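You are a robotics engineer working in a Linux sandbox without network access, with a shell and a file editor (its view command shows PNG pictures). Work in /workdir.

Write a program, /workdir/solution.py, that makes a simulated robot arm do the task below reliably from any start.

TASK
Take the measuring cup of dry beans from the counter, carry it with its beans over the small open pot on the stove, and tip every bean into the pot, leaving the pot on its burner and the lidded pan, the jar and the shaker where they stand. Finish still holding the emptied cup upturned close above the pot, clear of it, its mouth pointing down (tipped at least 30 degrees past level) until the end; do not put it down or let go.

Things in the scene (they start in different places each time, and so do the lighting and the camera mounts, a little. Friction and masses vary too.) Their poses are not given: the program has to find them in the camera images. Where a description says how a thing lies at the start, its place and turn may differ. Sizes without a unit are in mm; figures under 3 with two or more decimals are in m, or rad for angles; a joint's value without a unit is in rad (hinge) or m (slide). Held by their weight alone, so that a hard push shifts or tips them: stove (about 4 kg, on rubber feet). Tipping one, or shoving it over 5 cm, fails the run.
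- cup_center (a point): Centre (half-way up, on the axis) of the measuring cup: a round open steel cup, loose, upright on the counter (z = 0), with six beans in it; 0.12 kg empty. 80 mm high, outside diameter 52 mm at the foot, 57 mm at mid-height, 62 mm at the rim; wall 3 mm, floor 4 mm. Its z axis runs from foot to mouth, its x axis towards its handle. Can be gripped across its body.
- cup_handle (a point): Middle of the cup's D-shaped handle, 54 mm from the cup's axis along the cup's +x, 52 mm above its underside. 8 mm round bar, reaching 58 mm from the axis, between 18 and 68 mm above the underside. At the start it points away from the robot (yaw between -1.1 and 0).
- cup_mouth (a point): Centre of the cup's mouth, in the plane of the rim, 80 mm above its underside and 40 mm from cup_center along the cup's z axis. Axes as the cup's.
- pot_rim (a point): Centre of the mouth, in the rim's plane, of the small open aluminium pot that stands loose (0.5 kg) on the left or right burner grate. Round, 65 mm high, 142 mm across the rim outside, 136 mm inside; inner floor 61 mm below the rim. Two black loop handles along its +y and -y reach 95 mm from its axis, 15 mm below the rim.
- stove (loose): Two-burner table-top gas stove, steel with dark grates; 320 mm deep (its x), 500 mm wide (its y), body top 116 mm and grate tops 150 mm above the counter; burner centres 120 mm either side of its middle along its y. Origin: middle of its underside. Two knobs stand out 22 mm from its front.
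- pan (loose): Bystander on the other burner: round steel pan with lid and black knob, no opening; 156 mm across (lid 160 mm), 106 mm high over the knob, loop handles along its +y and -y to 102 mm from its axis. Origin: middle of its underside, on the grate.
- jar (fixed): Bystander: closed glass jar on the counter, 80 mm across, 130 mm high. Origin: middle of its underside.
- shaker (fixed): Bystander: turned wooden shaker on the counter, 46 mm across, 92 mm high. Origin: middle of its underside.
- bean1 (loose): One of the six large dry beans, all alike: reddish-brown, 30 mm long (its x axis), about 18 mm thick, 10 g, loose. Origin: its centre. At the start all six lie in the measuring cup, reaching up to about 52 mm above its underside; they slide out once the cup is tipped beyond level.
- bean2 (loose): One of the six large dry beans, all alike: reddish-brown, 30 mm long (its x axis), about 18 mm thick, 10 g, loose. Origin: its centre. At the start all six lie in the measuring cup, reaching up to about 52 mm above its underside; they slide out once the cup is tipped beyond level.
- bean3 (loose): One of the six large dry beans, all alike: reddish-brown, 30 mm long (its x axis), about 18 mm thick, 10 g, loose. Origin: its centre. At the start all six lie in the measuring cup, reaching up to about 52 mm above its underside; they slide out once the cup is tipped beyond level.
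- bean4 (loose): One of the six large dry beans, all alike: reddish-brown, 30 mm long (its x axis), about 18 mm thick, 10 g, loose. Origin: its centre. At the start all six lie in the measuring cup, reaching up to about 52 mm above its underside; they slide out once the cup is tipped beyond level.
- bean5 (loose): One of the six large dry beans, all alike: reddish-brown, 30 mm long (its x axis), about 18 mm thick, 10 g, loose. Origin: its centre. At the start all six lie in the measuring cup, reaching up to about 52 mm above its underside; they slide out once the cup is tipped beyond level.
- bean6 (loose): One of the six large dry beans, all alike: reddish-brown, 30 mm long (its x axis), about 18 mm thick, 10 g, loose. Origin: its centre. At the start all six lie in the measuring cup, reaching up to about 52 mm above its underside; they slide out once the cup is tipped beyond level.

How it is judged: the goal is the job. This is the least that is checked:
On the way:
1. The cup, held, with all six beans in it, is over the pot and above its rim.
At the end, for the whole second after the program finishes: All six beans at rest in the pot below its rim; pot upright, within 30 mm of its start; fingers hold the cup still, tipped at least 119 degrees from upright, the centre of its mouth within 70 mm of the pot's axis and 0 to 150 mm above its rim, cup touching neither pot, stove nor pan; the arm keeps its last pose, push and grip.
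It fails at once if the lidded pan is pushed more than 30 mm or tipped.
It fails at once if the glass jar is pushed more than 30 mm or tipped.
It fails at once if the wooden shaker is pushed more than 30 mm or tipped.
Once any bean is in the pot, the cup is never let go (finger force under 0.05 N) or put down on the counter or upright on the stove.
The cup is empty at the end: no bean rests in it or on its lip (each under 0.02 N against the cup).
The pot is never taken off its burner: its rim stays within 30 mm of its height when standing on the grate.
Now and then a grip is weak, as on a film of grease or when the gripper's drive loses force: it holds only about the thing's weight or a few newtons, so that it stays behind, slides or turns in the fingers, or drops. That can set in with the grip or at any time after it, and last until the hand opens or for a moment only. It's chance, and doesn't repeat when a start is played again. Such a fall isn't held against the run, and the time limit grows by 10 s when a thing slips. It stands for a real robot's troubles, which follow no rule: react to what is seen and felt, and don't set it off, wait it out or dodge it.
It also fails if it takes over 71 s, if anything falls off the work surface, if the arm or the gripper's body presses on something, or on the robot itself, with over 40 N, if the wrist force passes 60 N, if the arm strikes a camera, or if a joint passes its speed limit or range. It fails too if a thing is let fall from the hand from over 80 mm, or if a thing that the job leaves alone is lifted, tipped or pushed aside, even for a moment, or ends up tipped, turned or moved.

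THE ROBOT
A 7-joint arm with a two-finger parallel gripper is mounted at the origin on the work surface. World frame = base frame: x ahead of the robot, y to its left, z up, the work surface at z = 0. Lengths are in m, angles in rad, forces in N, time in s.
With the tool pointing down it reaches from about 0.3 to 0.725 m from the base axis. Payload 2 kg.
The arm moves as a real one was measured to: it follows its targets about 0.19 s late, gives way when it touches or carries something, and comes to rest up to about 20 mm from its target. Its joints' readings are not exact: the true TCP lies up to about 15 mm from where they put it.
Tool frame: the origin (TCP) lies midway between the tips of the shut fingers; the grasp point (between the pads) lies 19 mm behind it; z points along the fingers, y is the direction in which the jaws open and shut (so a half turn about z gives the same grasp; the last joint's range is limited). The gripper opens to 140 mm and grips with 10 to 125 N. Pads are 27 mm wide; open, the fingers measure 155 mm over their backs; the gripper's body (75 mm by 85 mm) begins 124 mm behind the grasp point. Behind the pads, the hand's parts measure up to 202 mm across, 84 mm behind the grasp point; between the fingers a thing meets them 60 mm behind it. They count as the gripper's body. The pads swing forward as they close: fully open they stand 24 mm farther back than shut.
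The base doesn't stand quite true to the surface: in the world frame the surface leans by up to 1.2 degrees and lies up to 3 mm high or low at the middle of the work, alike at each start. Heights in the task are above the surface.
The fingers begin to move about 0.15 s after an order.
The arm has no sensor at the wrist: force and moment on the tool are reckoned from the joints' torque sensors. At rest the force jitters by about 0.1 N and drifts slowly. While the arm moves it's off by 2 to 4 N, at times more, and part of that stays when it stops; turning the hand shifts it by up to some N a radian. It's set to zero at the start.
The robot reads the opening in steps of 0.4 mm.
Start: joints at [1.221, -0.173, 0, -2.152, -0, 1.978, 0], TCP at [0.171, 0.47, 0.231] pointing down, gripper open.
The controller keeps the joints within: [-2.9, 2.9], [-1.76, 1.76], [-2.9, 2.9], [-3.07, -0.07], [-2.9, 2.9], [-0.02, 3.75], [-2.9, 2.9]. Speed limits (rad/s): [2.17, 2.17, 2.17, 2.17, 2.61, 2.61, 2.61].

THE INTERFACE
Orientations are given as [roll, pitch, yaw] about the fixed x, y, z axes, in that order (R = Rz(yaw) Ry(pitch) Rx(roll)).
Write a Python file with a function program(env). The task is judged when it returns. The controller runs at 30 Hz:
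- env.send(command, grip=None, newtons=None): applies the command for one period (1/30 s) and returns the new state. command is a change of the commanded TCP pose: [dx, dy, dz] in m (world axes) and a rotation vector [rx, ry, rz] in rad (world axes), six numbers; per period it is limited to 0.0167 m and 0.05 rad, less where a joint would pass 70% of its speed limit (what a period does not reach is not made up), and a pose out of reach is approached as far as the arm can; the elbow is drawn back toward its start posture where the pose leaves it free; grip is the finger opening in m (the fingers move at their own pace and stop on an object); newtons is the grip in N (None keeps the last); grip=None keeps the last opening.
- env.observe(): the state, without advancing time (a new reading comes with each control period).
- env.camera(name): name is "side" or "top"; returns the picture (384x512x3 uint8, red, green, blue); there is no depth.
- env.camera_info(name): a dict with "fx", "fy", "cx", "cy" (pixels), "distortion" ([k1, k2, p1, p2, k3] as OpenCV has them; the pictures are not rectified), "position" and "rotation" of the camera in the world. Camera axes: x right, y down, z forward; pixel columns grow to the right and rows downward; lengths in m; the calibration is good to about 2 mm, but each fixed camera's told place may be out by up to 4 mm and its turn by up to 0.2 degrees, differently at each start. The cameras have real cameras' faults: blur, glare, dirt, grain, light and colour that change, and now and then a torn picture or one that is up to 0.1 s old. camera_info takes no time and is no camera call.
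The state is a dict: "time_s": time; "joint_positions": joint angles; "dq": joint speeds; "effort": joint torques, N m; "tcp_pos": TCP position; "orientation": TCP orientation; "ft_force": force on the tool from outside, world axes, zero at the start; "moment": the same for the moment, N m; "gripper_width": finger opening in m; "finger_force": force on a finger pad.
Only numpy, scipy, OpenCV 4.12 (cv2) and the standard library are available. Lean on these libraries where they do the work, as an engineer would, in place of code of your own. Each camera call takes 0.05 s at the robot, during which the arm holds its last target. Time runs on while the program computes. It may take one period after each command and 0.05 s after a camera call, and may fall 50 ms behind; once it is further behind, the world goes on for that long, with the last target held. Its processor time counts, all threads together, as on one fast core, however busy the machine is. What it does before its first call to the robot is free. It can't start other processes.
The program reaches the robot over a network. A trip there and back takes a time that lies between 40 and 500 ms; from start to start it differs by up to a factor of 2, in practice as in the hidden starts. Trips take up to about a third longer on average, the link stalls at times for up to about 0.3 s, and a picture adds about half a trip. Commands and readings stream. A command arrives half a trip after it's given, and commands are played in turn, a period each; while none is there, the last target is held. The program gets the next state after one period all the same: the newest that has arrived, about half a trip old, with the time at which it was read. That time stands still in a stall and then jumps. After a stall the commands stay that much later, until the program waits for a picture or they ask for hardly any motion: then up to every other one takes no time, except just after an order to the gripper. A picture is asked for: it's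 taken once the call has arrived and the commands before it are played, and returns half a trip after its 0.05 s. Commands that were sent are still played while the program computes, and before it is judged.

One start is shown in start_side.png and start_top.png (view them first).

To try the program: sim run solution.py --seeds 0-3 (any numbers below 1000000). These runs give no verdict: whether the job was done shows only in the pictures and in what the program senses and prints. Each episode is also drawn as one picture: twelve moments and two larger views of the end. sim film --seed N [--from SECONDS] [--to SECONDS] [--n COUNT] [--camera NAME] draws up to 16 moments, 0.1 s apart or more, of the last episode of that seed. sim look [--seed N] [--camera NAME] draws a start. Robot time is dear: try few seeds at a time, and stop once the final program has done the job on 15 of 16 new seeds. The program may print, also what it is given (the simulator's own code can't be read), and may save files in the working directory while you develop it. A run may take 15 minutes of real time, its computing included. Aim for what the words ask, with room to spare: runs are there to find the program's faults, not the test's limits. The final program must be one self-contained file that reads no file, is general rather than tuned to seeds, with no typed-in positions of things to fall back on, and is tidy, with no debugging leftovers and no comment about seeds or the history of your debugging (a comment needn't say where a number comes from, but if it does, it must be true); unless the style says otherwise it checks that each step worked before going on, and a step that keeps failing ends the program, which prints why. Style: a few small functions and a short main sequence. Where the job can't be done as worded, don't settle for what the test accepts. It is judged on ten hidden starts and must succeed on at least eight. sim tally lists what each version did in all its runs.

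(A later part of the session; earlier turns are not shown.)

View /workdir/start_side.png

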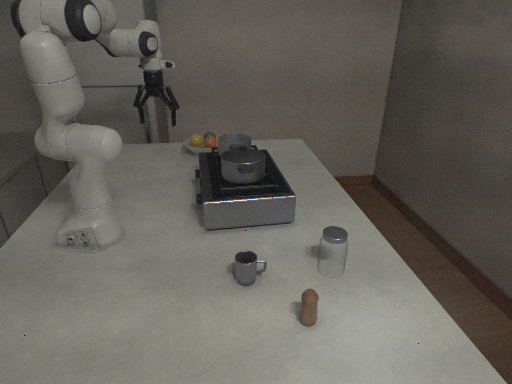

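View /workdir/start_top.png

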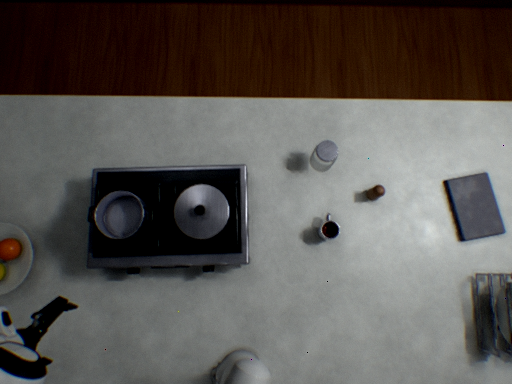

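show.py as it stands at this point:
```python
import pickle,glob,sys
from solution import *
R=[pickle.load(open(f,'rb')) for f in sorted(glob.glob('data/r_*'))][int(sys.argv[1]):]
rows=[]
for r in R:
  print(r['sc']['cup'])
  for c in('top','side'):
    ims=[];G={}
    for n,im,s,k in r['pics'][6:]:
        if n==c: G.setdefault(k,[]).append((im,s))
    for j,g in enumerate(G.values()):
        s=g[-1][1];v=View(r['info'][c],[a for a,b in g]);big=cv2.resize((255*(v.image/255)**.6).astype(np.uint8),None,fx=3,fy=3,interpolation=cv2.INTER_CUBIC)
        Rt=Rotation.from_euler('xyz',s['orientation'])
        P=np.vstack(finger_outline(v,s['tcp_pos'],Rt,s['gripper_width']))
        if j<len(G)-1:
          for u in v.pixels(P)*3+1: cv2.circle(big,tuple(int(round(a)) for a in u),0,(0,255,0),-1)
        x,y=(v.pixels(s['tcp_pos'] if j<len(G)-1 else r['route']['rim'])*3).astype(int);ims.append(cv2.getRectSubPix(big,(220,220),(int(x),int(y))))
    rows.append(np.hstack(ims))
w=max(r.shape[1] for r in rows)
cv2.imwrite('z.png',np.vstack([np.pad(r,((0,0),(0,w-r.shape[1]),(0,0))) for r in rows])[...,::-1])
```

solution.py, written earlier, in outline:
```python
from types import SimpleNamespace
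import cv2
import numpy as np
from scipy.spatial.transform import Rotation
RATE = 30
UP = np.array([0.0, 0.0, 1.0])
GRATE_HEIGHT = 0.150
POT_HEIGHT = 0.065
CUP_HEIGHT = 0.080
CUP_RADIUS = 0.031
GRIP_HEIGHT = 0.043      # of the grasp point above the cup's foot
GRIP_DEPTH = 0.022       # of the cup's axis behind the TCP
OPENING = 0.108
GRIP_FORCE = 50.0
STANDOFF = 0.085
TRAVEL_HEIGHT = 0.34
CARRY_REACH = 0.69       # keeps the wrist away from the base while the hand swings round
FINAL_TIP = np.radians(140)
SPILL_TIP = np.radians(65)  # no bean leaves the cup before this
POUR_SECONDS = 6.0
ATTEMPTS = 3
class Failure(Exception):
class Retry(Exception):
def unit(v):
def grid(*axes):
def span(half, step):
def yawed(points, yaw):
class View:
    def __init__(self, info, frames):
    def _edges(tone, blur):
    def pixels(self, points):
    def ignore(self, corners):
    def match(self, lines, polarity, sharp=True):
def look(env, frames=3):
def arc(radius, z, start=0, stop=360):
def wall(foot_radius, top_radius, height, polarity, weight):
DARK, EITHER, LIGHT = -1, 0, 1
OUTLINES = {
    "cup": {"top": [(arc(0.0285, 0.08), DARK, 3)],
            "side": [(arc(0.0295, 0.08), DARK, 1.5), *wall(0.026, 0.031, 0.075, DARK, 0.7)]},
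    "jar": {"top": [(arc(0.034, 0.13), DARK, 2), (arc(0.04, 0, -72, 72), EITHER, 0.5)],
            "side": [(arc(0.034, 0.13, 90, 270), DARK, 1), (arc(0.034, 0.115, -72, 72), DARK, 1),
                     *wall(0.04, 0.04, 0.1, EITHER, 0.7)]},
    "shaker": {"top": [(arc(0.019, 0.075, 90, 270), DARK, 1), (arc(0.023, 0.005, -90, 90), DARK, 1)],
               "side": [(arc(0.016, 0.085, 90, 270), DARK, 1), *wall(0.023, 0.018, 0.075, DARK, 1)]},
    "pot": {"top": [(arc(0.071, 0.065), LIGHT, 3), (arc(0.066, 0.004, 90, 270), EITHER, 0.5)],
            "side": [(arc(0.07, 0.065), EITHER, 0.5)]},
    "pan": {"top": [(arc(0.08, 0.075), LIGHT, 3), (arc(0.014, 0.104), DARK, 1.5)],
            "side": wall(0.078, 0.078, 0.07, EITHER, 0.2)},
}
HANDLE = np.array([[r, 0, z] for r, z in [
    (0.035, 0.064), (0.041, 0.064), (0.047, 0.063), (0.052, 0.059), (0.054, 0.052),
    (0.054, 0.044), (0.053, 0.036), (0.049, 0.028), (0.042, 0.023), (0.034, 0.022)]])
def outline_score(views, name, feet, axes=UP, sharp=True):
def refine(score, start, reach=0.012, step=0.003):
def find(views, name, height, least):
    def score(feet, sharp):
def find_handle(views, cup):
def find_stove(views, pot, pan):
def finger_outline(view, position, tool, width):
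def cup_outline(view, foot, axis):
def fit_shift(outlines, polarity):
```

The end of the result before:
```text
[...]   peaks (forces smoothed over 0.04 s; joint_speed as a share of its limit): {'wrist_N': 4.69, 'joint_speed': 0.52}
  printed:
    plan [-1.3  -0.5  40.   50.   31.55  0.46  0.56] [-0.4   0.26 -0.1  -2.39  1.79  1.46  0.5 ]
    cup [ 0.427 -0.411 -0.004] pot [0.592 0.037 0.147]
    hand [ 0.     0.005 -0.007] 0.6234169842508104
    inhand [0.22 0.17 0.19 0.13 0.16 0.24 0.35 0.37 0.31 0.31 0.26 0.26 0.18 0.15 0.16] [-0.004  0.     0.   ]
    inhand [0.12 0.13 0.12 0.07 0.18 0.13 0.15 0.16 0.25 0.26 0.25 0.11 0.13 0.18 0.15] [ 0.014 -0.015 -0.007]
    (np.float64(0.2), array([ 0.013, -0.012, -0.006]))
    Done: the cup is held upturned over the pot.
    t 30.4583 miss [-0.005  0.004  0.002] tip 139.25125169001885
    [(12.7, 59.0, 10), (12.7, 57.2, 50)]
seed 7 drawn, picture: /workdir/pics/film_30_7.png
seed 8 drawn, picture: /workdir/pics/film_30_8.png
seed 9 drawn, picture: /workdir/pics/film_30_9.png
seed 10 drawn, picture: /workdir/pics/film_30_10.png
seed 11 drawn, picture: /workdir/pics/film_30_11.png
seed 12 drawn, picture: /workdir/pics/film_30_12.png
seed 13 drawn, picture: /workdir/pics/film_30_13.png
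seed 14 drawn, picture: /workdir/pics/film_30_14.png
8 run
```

```bash
cd /workdir; python3 show.py 0; sim film --seed 13 --from 15 --to 25 --n 12 --camera side; cat > w.py <<'E'
import pickle,glob,numpy as np
for f in sorted(glob.glob('data/r_*')):
    r=pickle.load(open(f,'rb'));L=[l[2] for l in r['log']]
    w=np.array([s['gripper_width'] for s in L]);F=np.array([s['finger_force'] for s in L])
    for i in range(1,len(w)):
        if F[i-8:i].size and F[i-8:i].min()>30 and abs(w[i]-w[i-1])>.0006 and F[i]>5:
            print(f,r['sc']['cup'])
            for s in L[i-6:i+8]: print(round(s['time_s'],2),round(s['gripper_width']*1000,1),round(s['finger_force'],1),s['tcp_pos'].round(3),s['ft_force'].round(1))
E
python3 w.py
```

View /workdir/pics/film_30_13.png

```text
[ 0.488 -0.333 -0.002]
[ 0.565 -0.186  0.004]
[ 0.436 -0.338  0.002]
[ 0.54  -0.181  0.   ]
[ 0.548 -0.314  0.001]
[ 0.4   -0.374  0.001]
[ 0.427 -0.411 -0.004]
[ 0.466 -0.227  0.001]
picture: /workdir/pics/part_0_13.png
data/r_1799221106023485244.pkl [ 0.54  -0.181  0.   ]
15.7 59.7 50.0 [ 0.554 -0.199  0.033] [-4.7 -1.9 -1. ]
15.74 59.7 50.0 [ 0.554 -0.199  0.033] [-4.7 -1.9 -1. ]
15.78 59.7 50.0 [ 0.554 -0.199  0.033] [-4.7 -1.8 -1. ]
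15.81 59.7 50.0 [ 0.554 -0.199  0.033] [-4.7 -1.9 -1.1]
15.83 59.7 50.0 [ 0.554 -0.199  0.033] [-4.7 -1.8 -1. ]
15.88 59.7 50.0 [ 0.554 -0.199  0.033] [-4.6 -1.8 -1. ]
15.91 58.2 49.7 [ 0.554 -0.199  0.033] [-4.4 -2.1 -1.4]
15.94 58.2 49.8 [ 0.554 -0.199  0.033] [-4.3 -2.3 -2. ]
15.97 58.2 49.9 [ 0.554 -0.199  0.033] [-4.6 -2.  -1.8]
16.0 58.2 49.9 [ 0.554 -0.199  0.033] [-4.7 -2.1 -1.6]
16.04 58.2 49.9 [ 0.554 -0.199  0.033] [-4.8 -2.3 -1.8]
16.07 58.2 49.9 [ 0.554 -0.199  0.033] [-4.9 -2.3 -1.7]
16.11 58.2 49.9 [ 0.554 -0.199  0.033] [-4.9 -2.3 -1.8]
16.13 58.2 49.9 [ 0.554 -0.199  0.033] [-4.9 -2.3 -1.8]
data/r_1799221366922566796.pkl [ 0.466 -0.227  0.001]
19.17 57.5 50.0 [ 0.531 -0.194  0.329] [ 0.7  1.5 -3.3]
19.2 57.5 50.0 [ 0.535 -0.192  0.328] [ 0.4  1.4 -2.9]
19.24 57.5 50.0 [ 0.54  -0.189  0.328] [ 0.2  1.4 -3.1]
19.27 57.5 50.0 [ 0.543 -0.187  0.328] [ 0.2  1.6 -3.5]
19.29 57.5 50.0 [ 0.547 -0.185  0.328] [ 1.2  2.  -2.7]
19.33 57.2 49.7 [ 0.552 -0.181  0.328] [-2.5  0.3 -3.1]
19.37 55.8 50.4 [ 0.556 -0.178  0.327] [ 0.9  3.1 -2.5]
19.4 55.8 50.5 [ 0.561 -0.175  0.327] [ 0.2  2.5 -3.4]
19.43 55.8 50.4 [ 0.566 -0.172  0.327] [-0.   2.4 -1.9]
19.47 55.8 50.5 [ 0.57  -0.168  0.327] [ 0.7  2.5 -2.6]
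19.5 55.8 50.4 [ 0.575 -0.164  0.327] [ 1.9  2.3 -2.4]
19.53 55.8 50.4 [ 0.58  -0.16   0.327] [ 0.6  2.5 -2.4]
19.57 55.8 50.4 [ 0.586 -0.155  0.327] [ 0.2  3.  -1.7]
19.59 55.8 50.5 [ 0.589 -0.152  0.327] [ 0.2  2.6 -2.6]
```

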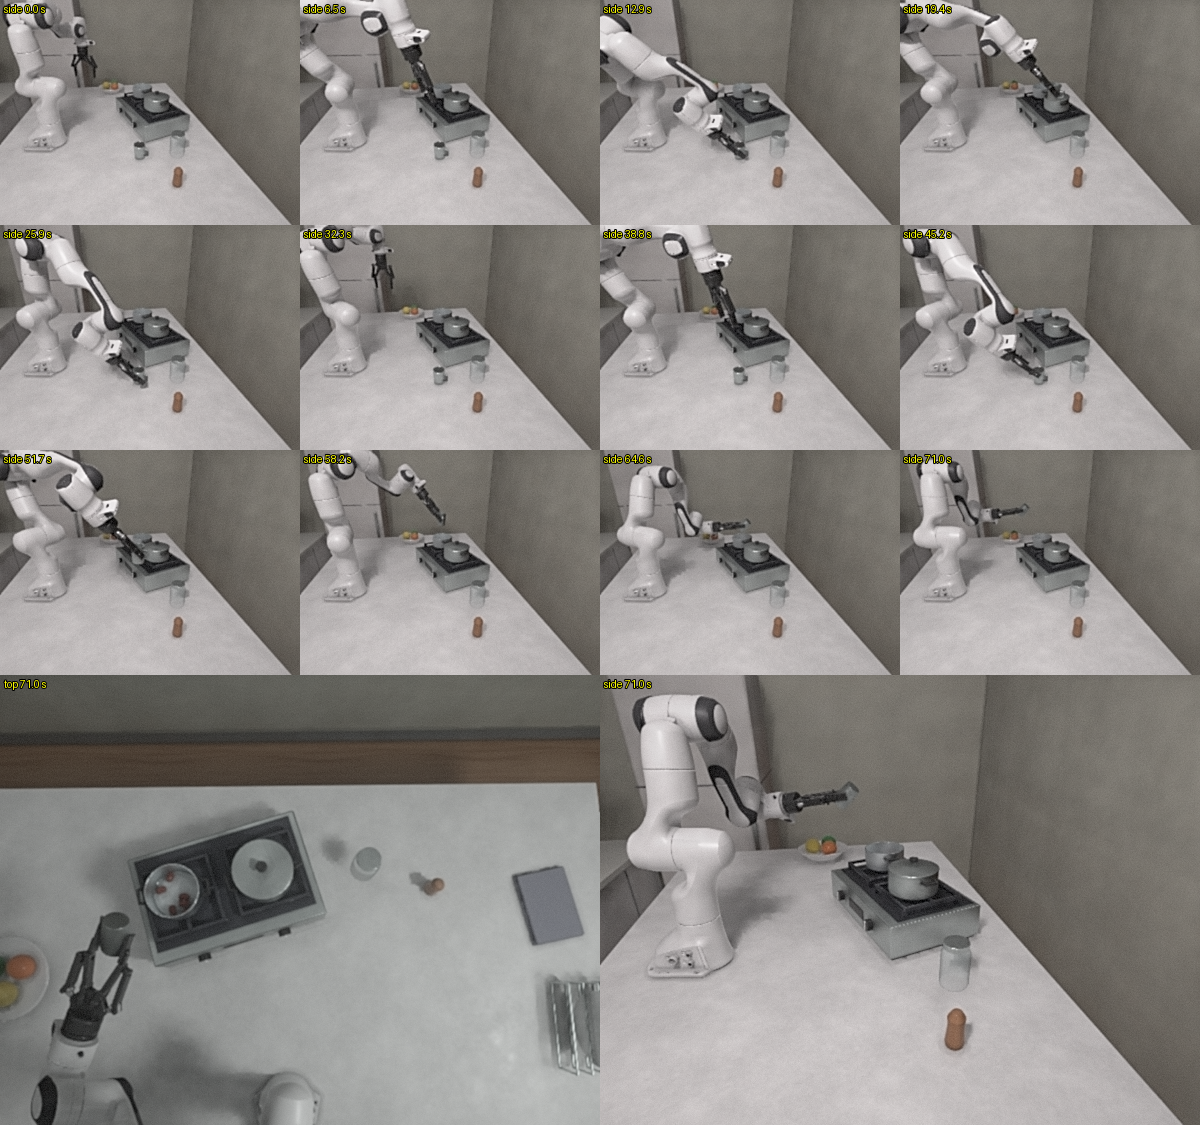

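View /workdir/pics/part_0_13.png

```bash
cd /workdir; cat > beans.py <<'E'
import pickle,glob,sys
from solution import *
R=[pickle.load(open(f,'rb')) for f in sorted(glob.glob('data/r_*'))][int(sys.argv[1]):]
T=[]
for r in R:
    G={}
    for n,im,s,k in r['pics'][6:]: G.setdefault(k,{}).setdefault(n,[]).append(im)
    G=list(G.values());t=[]
    for g,c,dz,z in((G[-1],'top',-.03,5),(G[-2],'side',.04,4)):
        v=View(r['info'][c],g[c]);x,y=v.pixels(r['route']['rim']+dz*UP);im=cv2.getRectSubPix(v.image,(300//z,300//z),(float(x),float(y)))
        im=cv2.resize((255*np.clip(im/np.percentile(im,98),0,1)**.7).astype(np.uint8),(300,300),interpolation=cv2.INTER_CUBIC);t.append(im)
    cv2.putText(t[0],str(r['sc']['cup'][:2].round(3)),(3,14),0,.5,(0,255,0));T.append(np.hstack(t))
T+=[0*T[0]]*(-len(T)%3)
cv2.imwrite('z.png',np.vstack([np.hstack(T[i:i+3]) for i in range(0,len(T),3)])[...,::-1])
E
python3 beans.py 0
```

View /workdir/z.png

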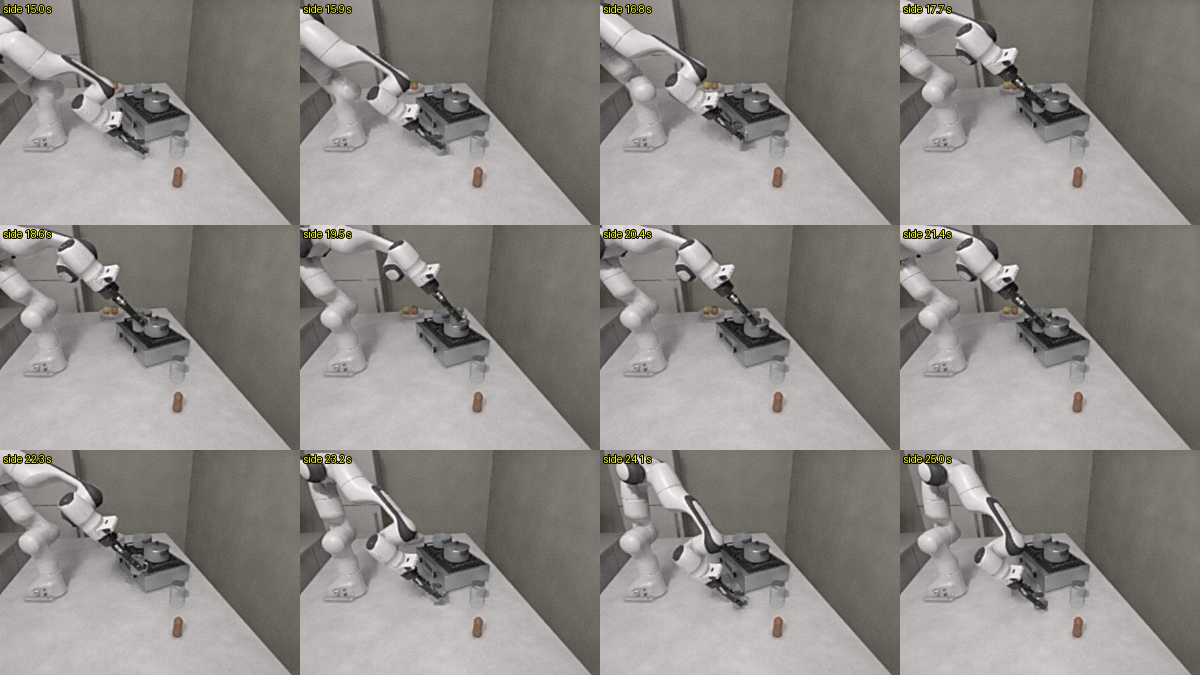

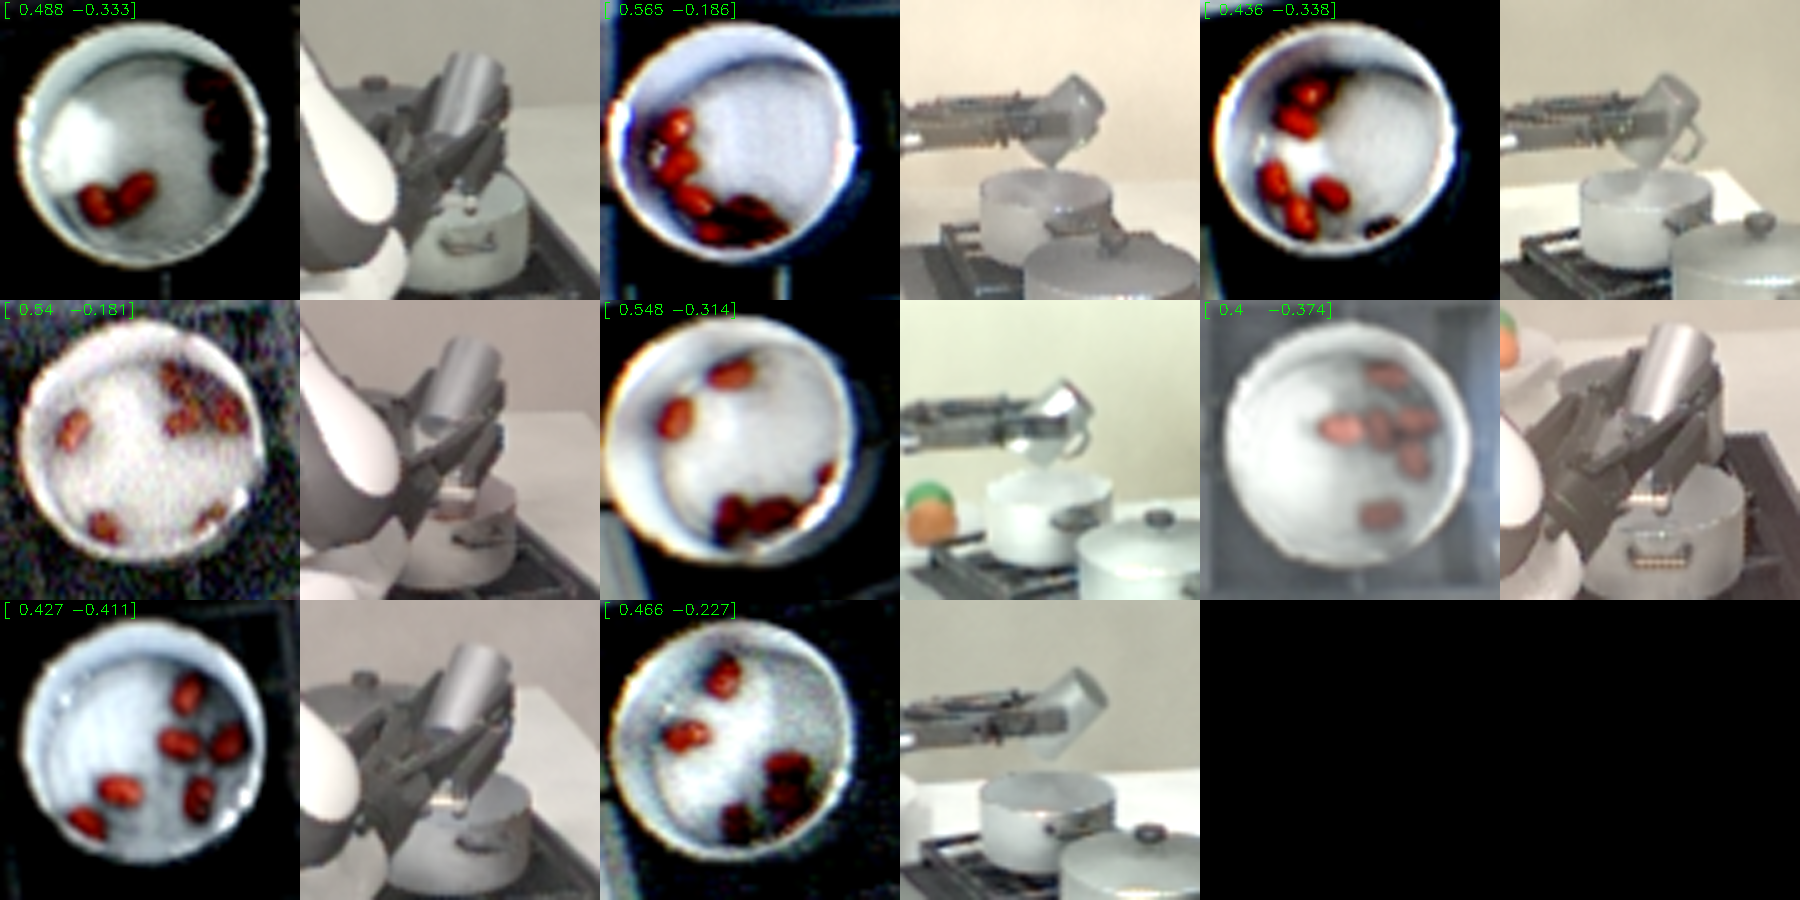

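```bash
cd /workdir; cat > t9.py <<'E'
import pickle,glob,sys
from solution import *
np.set_printoptions(linewidth=220,precision=3,suppress=True)
R=[pickle.load(open(f,'rb')) for f in sorted(glob.glob('old/r_*'))[2:]+sorted(glob.glob('data/r_*'))]
rows=[]
for r in R:
    G={}
    for n,im,s,k in r['pics']: G.setdefault(k,{}).setdefault(n,[]).append(im)
    G=list(G.values());VV=[{c:View(r['info'][c],g[c]) for c in g} for g in G]
    c=r['sc']['cup'];feet=c+grid(span(.04,.002),span(.04,.002),[0]);s=outline_score(VV[1],'cup',feet,sharp=False);b=feet[s.argmax()]
    f=refine(lambda p,sh:outline_score(VV[1],'cup',p,sharp=sh),b)
    print(c,b-c,s.max().round(2),s[np.linalg.norm(feet-b,axis=1)>.02].max().round(2),f[0]-c,round(f[1],2),round(find_handle(VV[0],c),2),round(find_handle(VV[1],c),2))
    if len(G)>5:
        for cam in('top','side'):
            t=[]
            for V in VV[:6]:
                x,y=V[cam].pixels(c+.07*UP);t.append(cv2.resize(cv2.getRectSubPix(V[cam].image,(60,60),(float(x),float(y))),(280,280),interpolation=cv2.INTER_CUBIC))
            rows.append(np.hstack(t))
cv2.imwrite('z.png',(255*(np.vstack(rows).clip(0,255)/255)**.7)[...,::-1].astype(np.uint8))
E
python3 t9.py
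```

View /workdir/z.png

```text
[ 0.429 -0.189 -0.002] [0. 0. 0.] 0.84 0.23 [ 0.    -0.001  0.001] 0.85 -0.8 -0.8
[ 0.582 -0.227 -0.008] [-0.002  0.     0.   ] 0.55 0.14 [ 0.     0.001 -0.002] 0.59 -0.48 -0.48
[ 0.57  -0.34   0.003] [0.002 0.    0.   ] 0.61 0.09 [0.002 0.    0.001] 0.62 0.36 0.36
[ 0.319 -0.309 -0.001] [0. 0. 0.] 0.74 0.11 [0. 0. 0.] 0.74 -0.64 -0.64
[ 0.488 -0.333 -0.002] [0. 0. 0.] 0.71 0.05 [0. 0. 0.] 0.71 -0.72 -0.72
[ 0.565 -0.186  0.004] [-0.002  0.     0.   ] 0.67 0.17 [0. 0. 0.] 0.65 -0.44 -0.44
[ 0.436 -0.338  0.002] [0. 0. 0.] 0.76 0.08 [ 0.     0.001 -0.001] 0.76 -0.28 -0.28
[ 0.54  -0.181  0.   ] [0.004 0.002 0.   ] 0.69 0.15 [0.004 0.003 0.   ] 0.67 -0.8 -0.8
[ 0.548 -0.314  0.001] [-0.002  0.     0.   ] 0.55 0.11 [ 0.     0.001 -0.002] 0.56 -0.2 -0.2
[ 0.4   -0.374  0.001] [0.002 0.    0.   ] 0.73 0.09 [0.001 0.    0.001] 0.72 -0.64 -0.64
[ 0.427 -0.411 -0.004] [0. 0. 0.] 0.85 0.2 [-0.001  0.     0.   ] 0.83 -0.8 -0.8
[ 0.466 -0.227  0.001] [0.004 0.    0.   ] 0.5 0.02 [ 0.004 -0.001  0.   ] 0.54 -0.08 -0.08
```

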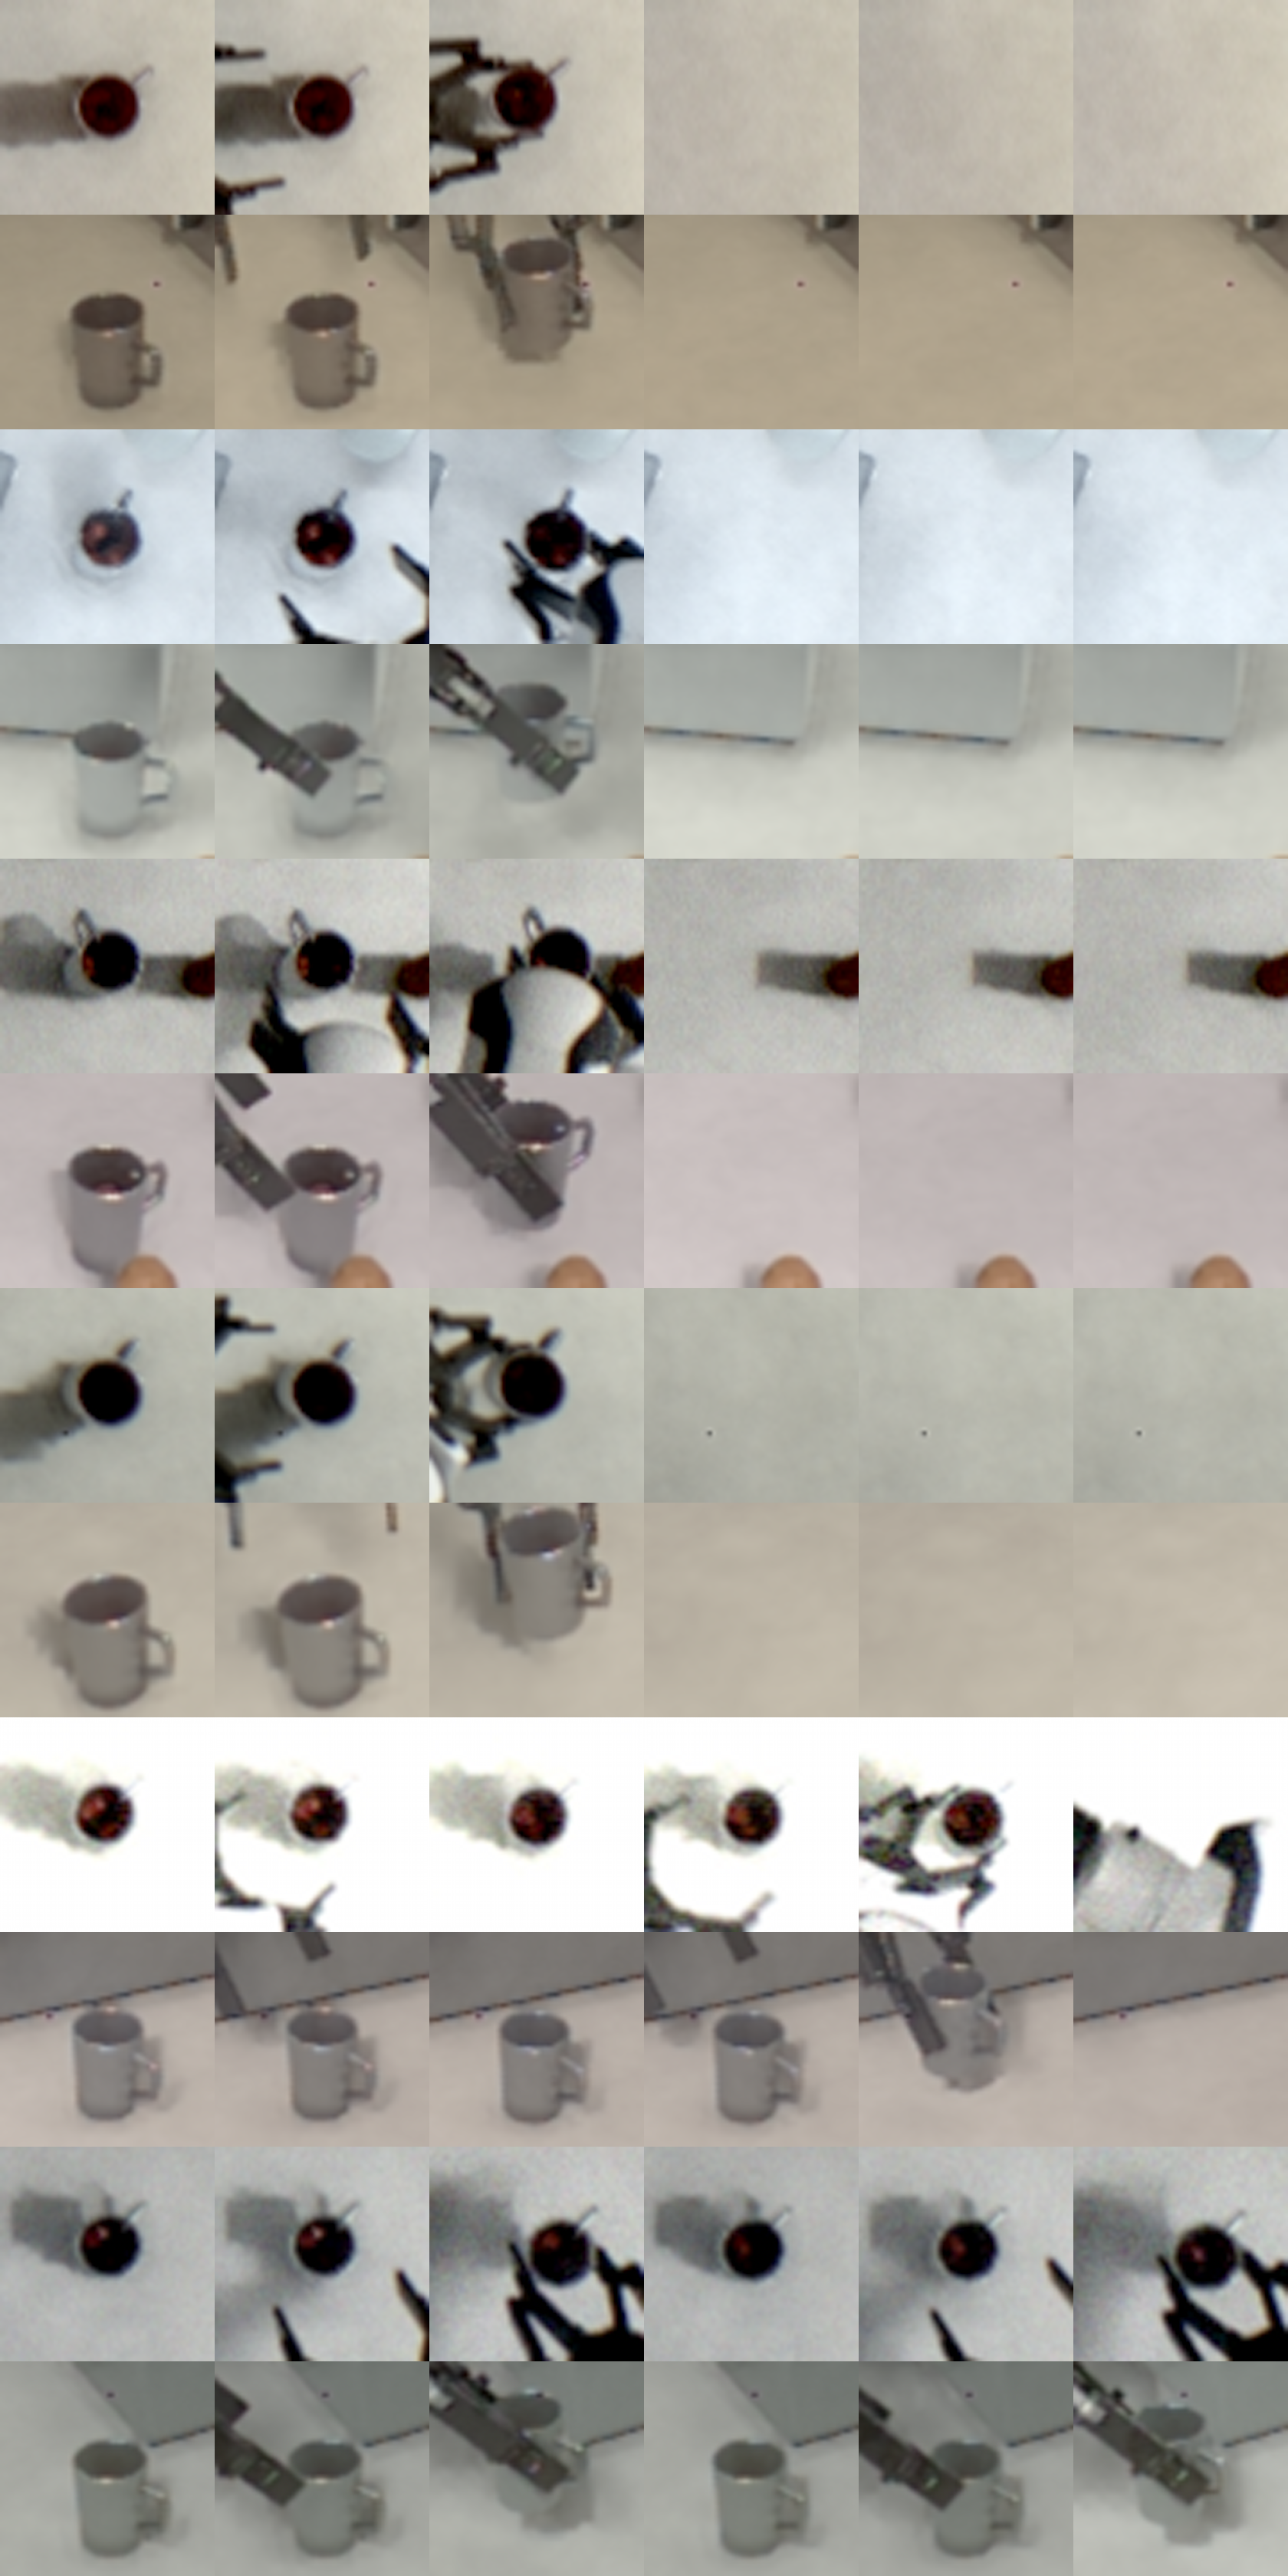

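```bash
cd /workdir; cat > t4.py <<'E'
import pickle,glob,time
from solution import *
np.set_printoptions(linewidth=200,precision=2,suppress=True)
D=[pickle.load(open(f,'rb')) for f in sorted(glob.glob('data/p_*'))]
S=pickle.load(open('scenes.pkl','rb'))
truth=[-.49,-.64,-.79,.38,-.24,0,-1.04,-.59,-.69,-.44,-.69,-.8,-.19,-.62,-.79,-.6]
VV=[({c:View(d[c+'_info'],d[c]) for c in('top','side')},s.cup,t) for d,s,t in zip(D,S,truth)]
for f in sorted(glob.glob('*/r_*')):
    r=pickle.load(open(f,'rb'));G={}
    for n,im,s,k in r['pics']: G.setdefault(k,{}).setdefault(n,[]).append(im)
    for g in G.values():
        if len(g['top'])==3:
            V={c:View(r['info'][c],g[c]) for c in g};c=find(V,'cup',0,.5);k=np.argmin([np.linalg.norm(s.cup-c) for s in S]);VV.append((V,c,truth[k]))
print(len(VV))
def sc(views,cup,kind,blur,SW,lo):
    yaws = np.arange(-1.8,.7, 0.04)
    bars, score = cup + yawed(HANDLE, yaws), 0
    for camera, view in views.items():
        bar = bars[:, lo:5] if camera == "top" else bars[:,lo:len(HANDLE)-lo]
        tone=cv2.GaussianBlur(np.log(view.image.mean(2)+20),(0,0),blur)
        n=unit(np.cross(np.gradient(bar, axis=1), view.eye - bar))
        at=lambda o:cv2.remap(tone,view.pixels(bar+o*n),None,cv2.INTER_LINEAR)
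        if kind==0: e=abs(2*at(0)-at(.005)-at(-.005))
        if kind==1: e=sum(abs(2*at(o)-at(o+.004)-at(o-.004)) for o in(-.003,0,.003))
        if kind==2: e=sum(abs(at(o+.002)-at(o-.002)) for o in(-.004,0,.004))
        if kind==3: e=np.maximum(0,abs(2*at(0)-at(.007)-at(-.007))-abs(at(.007)-at(-.007)))
        e=np.sqrt(e).mean(1);score+=(e-np.median(e))/e.std()*(1 if camera=='top' else SW)
    return yaws,score/(1+SW)
for kind in range(4):
 for blur in(.4,.7):
  for SW in(.5,1):
   for lo in(0,1):
    E=[];M=[]
    for V,c,t in VV:
        y,c=sc(V,c,kind,blur,SW,lo);c=c-.6*(y+.55)**2;E.append(y[c.argmax()]-t);n=abs(y-t)<.3;M.append(c[n].max()-c[~n].max())
    print(kind,blur,SW,lo,np.sort(np.abs(E))[-5:],np.sort(M)[:6],np.argsort(M)[:3])
E
python3 t4.py
```

```text
32
0 0.4 0.5 0 [0.12 0.18 0.2  0.2  0.51] [-0.41  0.71  0.8   0.92  0.93  0.93] [22 13 24]
0 0.4 0.5 1 [0.16 0.16 0.18 0.2  0.2 ] [0.08 0.62 0.78 0.8  0.89 0.96] [22 13 24]
0 0.4 1 0 [0.12 0.18 0.2  0.2  0.51] [-0.21  1.    1.01  1.05  1.07  1.17] [22 12 21]
0 0.4 1 1 [0.16 0.16 0.18 0.2  0.2 ] [0.05 0.91 0.92 0.93 0.98 1.01] [22 13 12]
0 0.7 0.5 0 [0.16 0.16 0.2  0.2  0.67] [-0.22  0.03  0.11  0.21  0.73  0.92] [22 25 13]
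0 0.7 0.5 1 [0.16 0.2  0.2  0.54 0.59] [-1.52 -0.03  0.08  0.12  1.    1.04] [22 25 13]
0 0.7 1 0 [0.16 0.18 0.2  0.2  0.47] [-0.02  0.28  0.54  0.64  0.97  1.15] [22 25 13]
0 0.7 1 1 [0.2  0.2  0.2  0.2  0.59] [-1.04  0.19  0.21  0.27  0.95  0.98] [22 25 13]
1 0.4 0.5 0 [0.08 0.12 0.12 0.14 0.47] [-0.54  1.18  1.18  1.24  1.3   1.36] [22 11 12]
1 0.4 0.5 1 [0.08 0.08 0.08 0.14 0.47] [-0.31  1.09  1.23  1.24  1.32  1.4 ] [22 30 11]
1 0.4 1 0 [0.08 0.08 0.08 0.14 0.47] [-0.12  1.1   1.15  1.17  1.25  1.28] [22 12 21]
1 0.4 1 1 [0.08 0.08 0.08 0.14 0.47] [-0.23  1.13  1.28  1.28  1.28  1.3 ] [22  7 15]
1 0.7 0.5 0 [0.08 0.1  0.12 0.16 0.47] [-0.32  0.25  0.73  0.79  0.82  0.98] [22 25 13]
1 0.7 0.5 1 [0.08 0.08 0.1  0.16 0.55] [-1.23  0.11  0.82  0.88  1.08  1.11] [22 25 13]
1 0.7 1 0 [0.07 0.1  0.12 0.12 0.47] [-0.13  0.51  0.92  1.    1.05  1.06] [22 25  7]
1 0.7 1 1 [0.08 0.08 0.08 0.1  0.51] [-0.82  0.38  0.74  1.04  1.06  1.08] [22 25  7]
2 0.4 0.5 0 [0.12 0.12 0.12 0.12 0.51] [-0.26  0.22  0.63  0.64  0.83  0.86] [22 25 24]
2 0.4 0.5 1 [0.12 0.12 0.12 0.18 1.11] [-0.06  0.17  0.59  0.63  0.67  0.67] [22 25 30]
2 0.4 1 0 [0.09 0.09 0.1  0.12 0.12] [0.11 0.52 0.85 0.86 0.92 1.  ] [22 25 24]
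2 0.4 1 1 [0.09 0.09 0.12 0.12 0.18] [0.45 0.47 0.75 0.87 0.89 0.91] [22 25 21]
2 0.7 0.5 0 [0.12 0.13 0.13 0.42 0.63] [-0.33 -0.19  0.21  0.26  0.71  0.75] [25 22 24]
2 0.7 0.5 1 [0.12 0.13 0.13 0.38 0.51] [-0.67 -0.59  0.22  0.22  0.27  0.28] [22 25 11]
2 0.7 1 0 [0.12 0.12 0.13 0.13 0.42] [-0.05  0.19  0.52  0.56  0.67  0.76] [25 22 24]
2 0.7 1 1 [0.12 0.12 0.13 0.38 0.51] [-0.3  -0.19  0.32  0.42  0.58  0.58] [22 25 21]
3 0.4 0.5 0 [0.12 0.2  0.2  0.58 0.71] [-0.62 -0.01  0.15  0.26  0.39  0.96] [22 13 24]
3 0.4 0.5 1 [0.2  0.58 0.58 0.58 0.99] [-0.84 -0.19 -0.18 -0.16  1.59  1.68] [22 13 25]
3 0.4 1 0 [0.12 0.12 0.14 0.2  0.2 ] [0.13 0.44 0.9  0.9  0.97 1.03] [22 11 25]
3 0.4 1 1 [0.2  0.2  0.58 0.58 0.99] [-0.16 -0.12 -0.08  0.24  0.58  0.74] [13 24 22]
3 0.7 0.5 0 [0.12 0.2  0.2  0.58 0.71] [-1.03 -0.06  0.11  0.13  0.31  0.78] [22 13 11]
3 0.7 0.5 1 [0.12 0.2  0.2  0.51 0.58] [-1.04 -0.33  0.04  0.06  1.56  1.83] [22 25 13]
3 0.7 1 0 [0.12 0.14 0.14 0.2  0.2 ] [0.02 0.1  0.62 0.65 0.69 0.77] [22 11 19]
3 0.7 1 1 [0.2  0.51 0.58 0.58 0.62] [-0.66 -0.14 -0.1  -0.06  0.54  0.58] [22 24 13]
```

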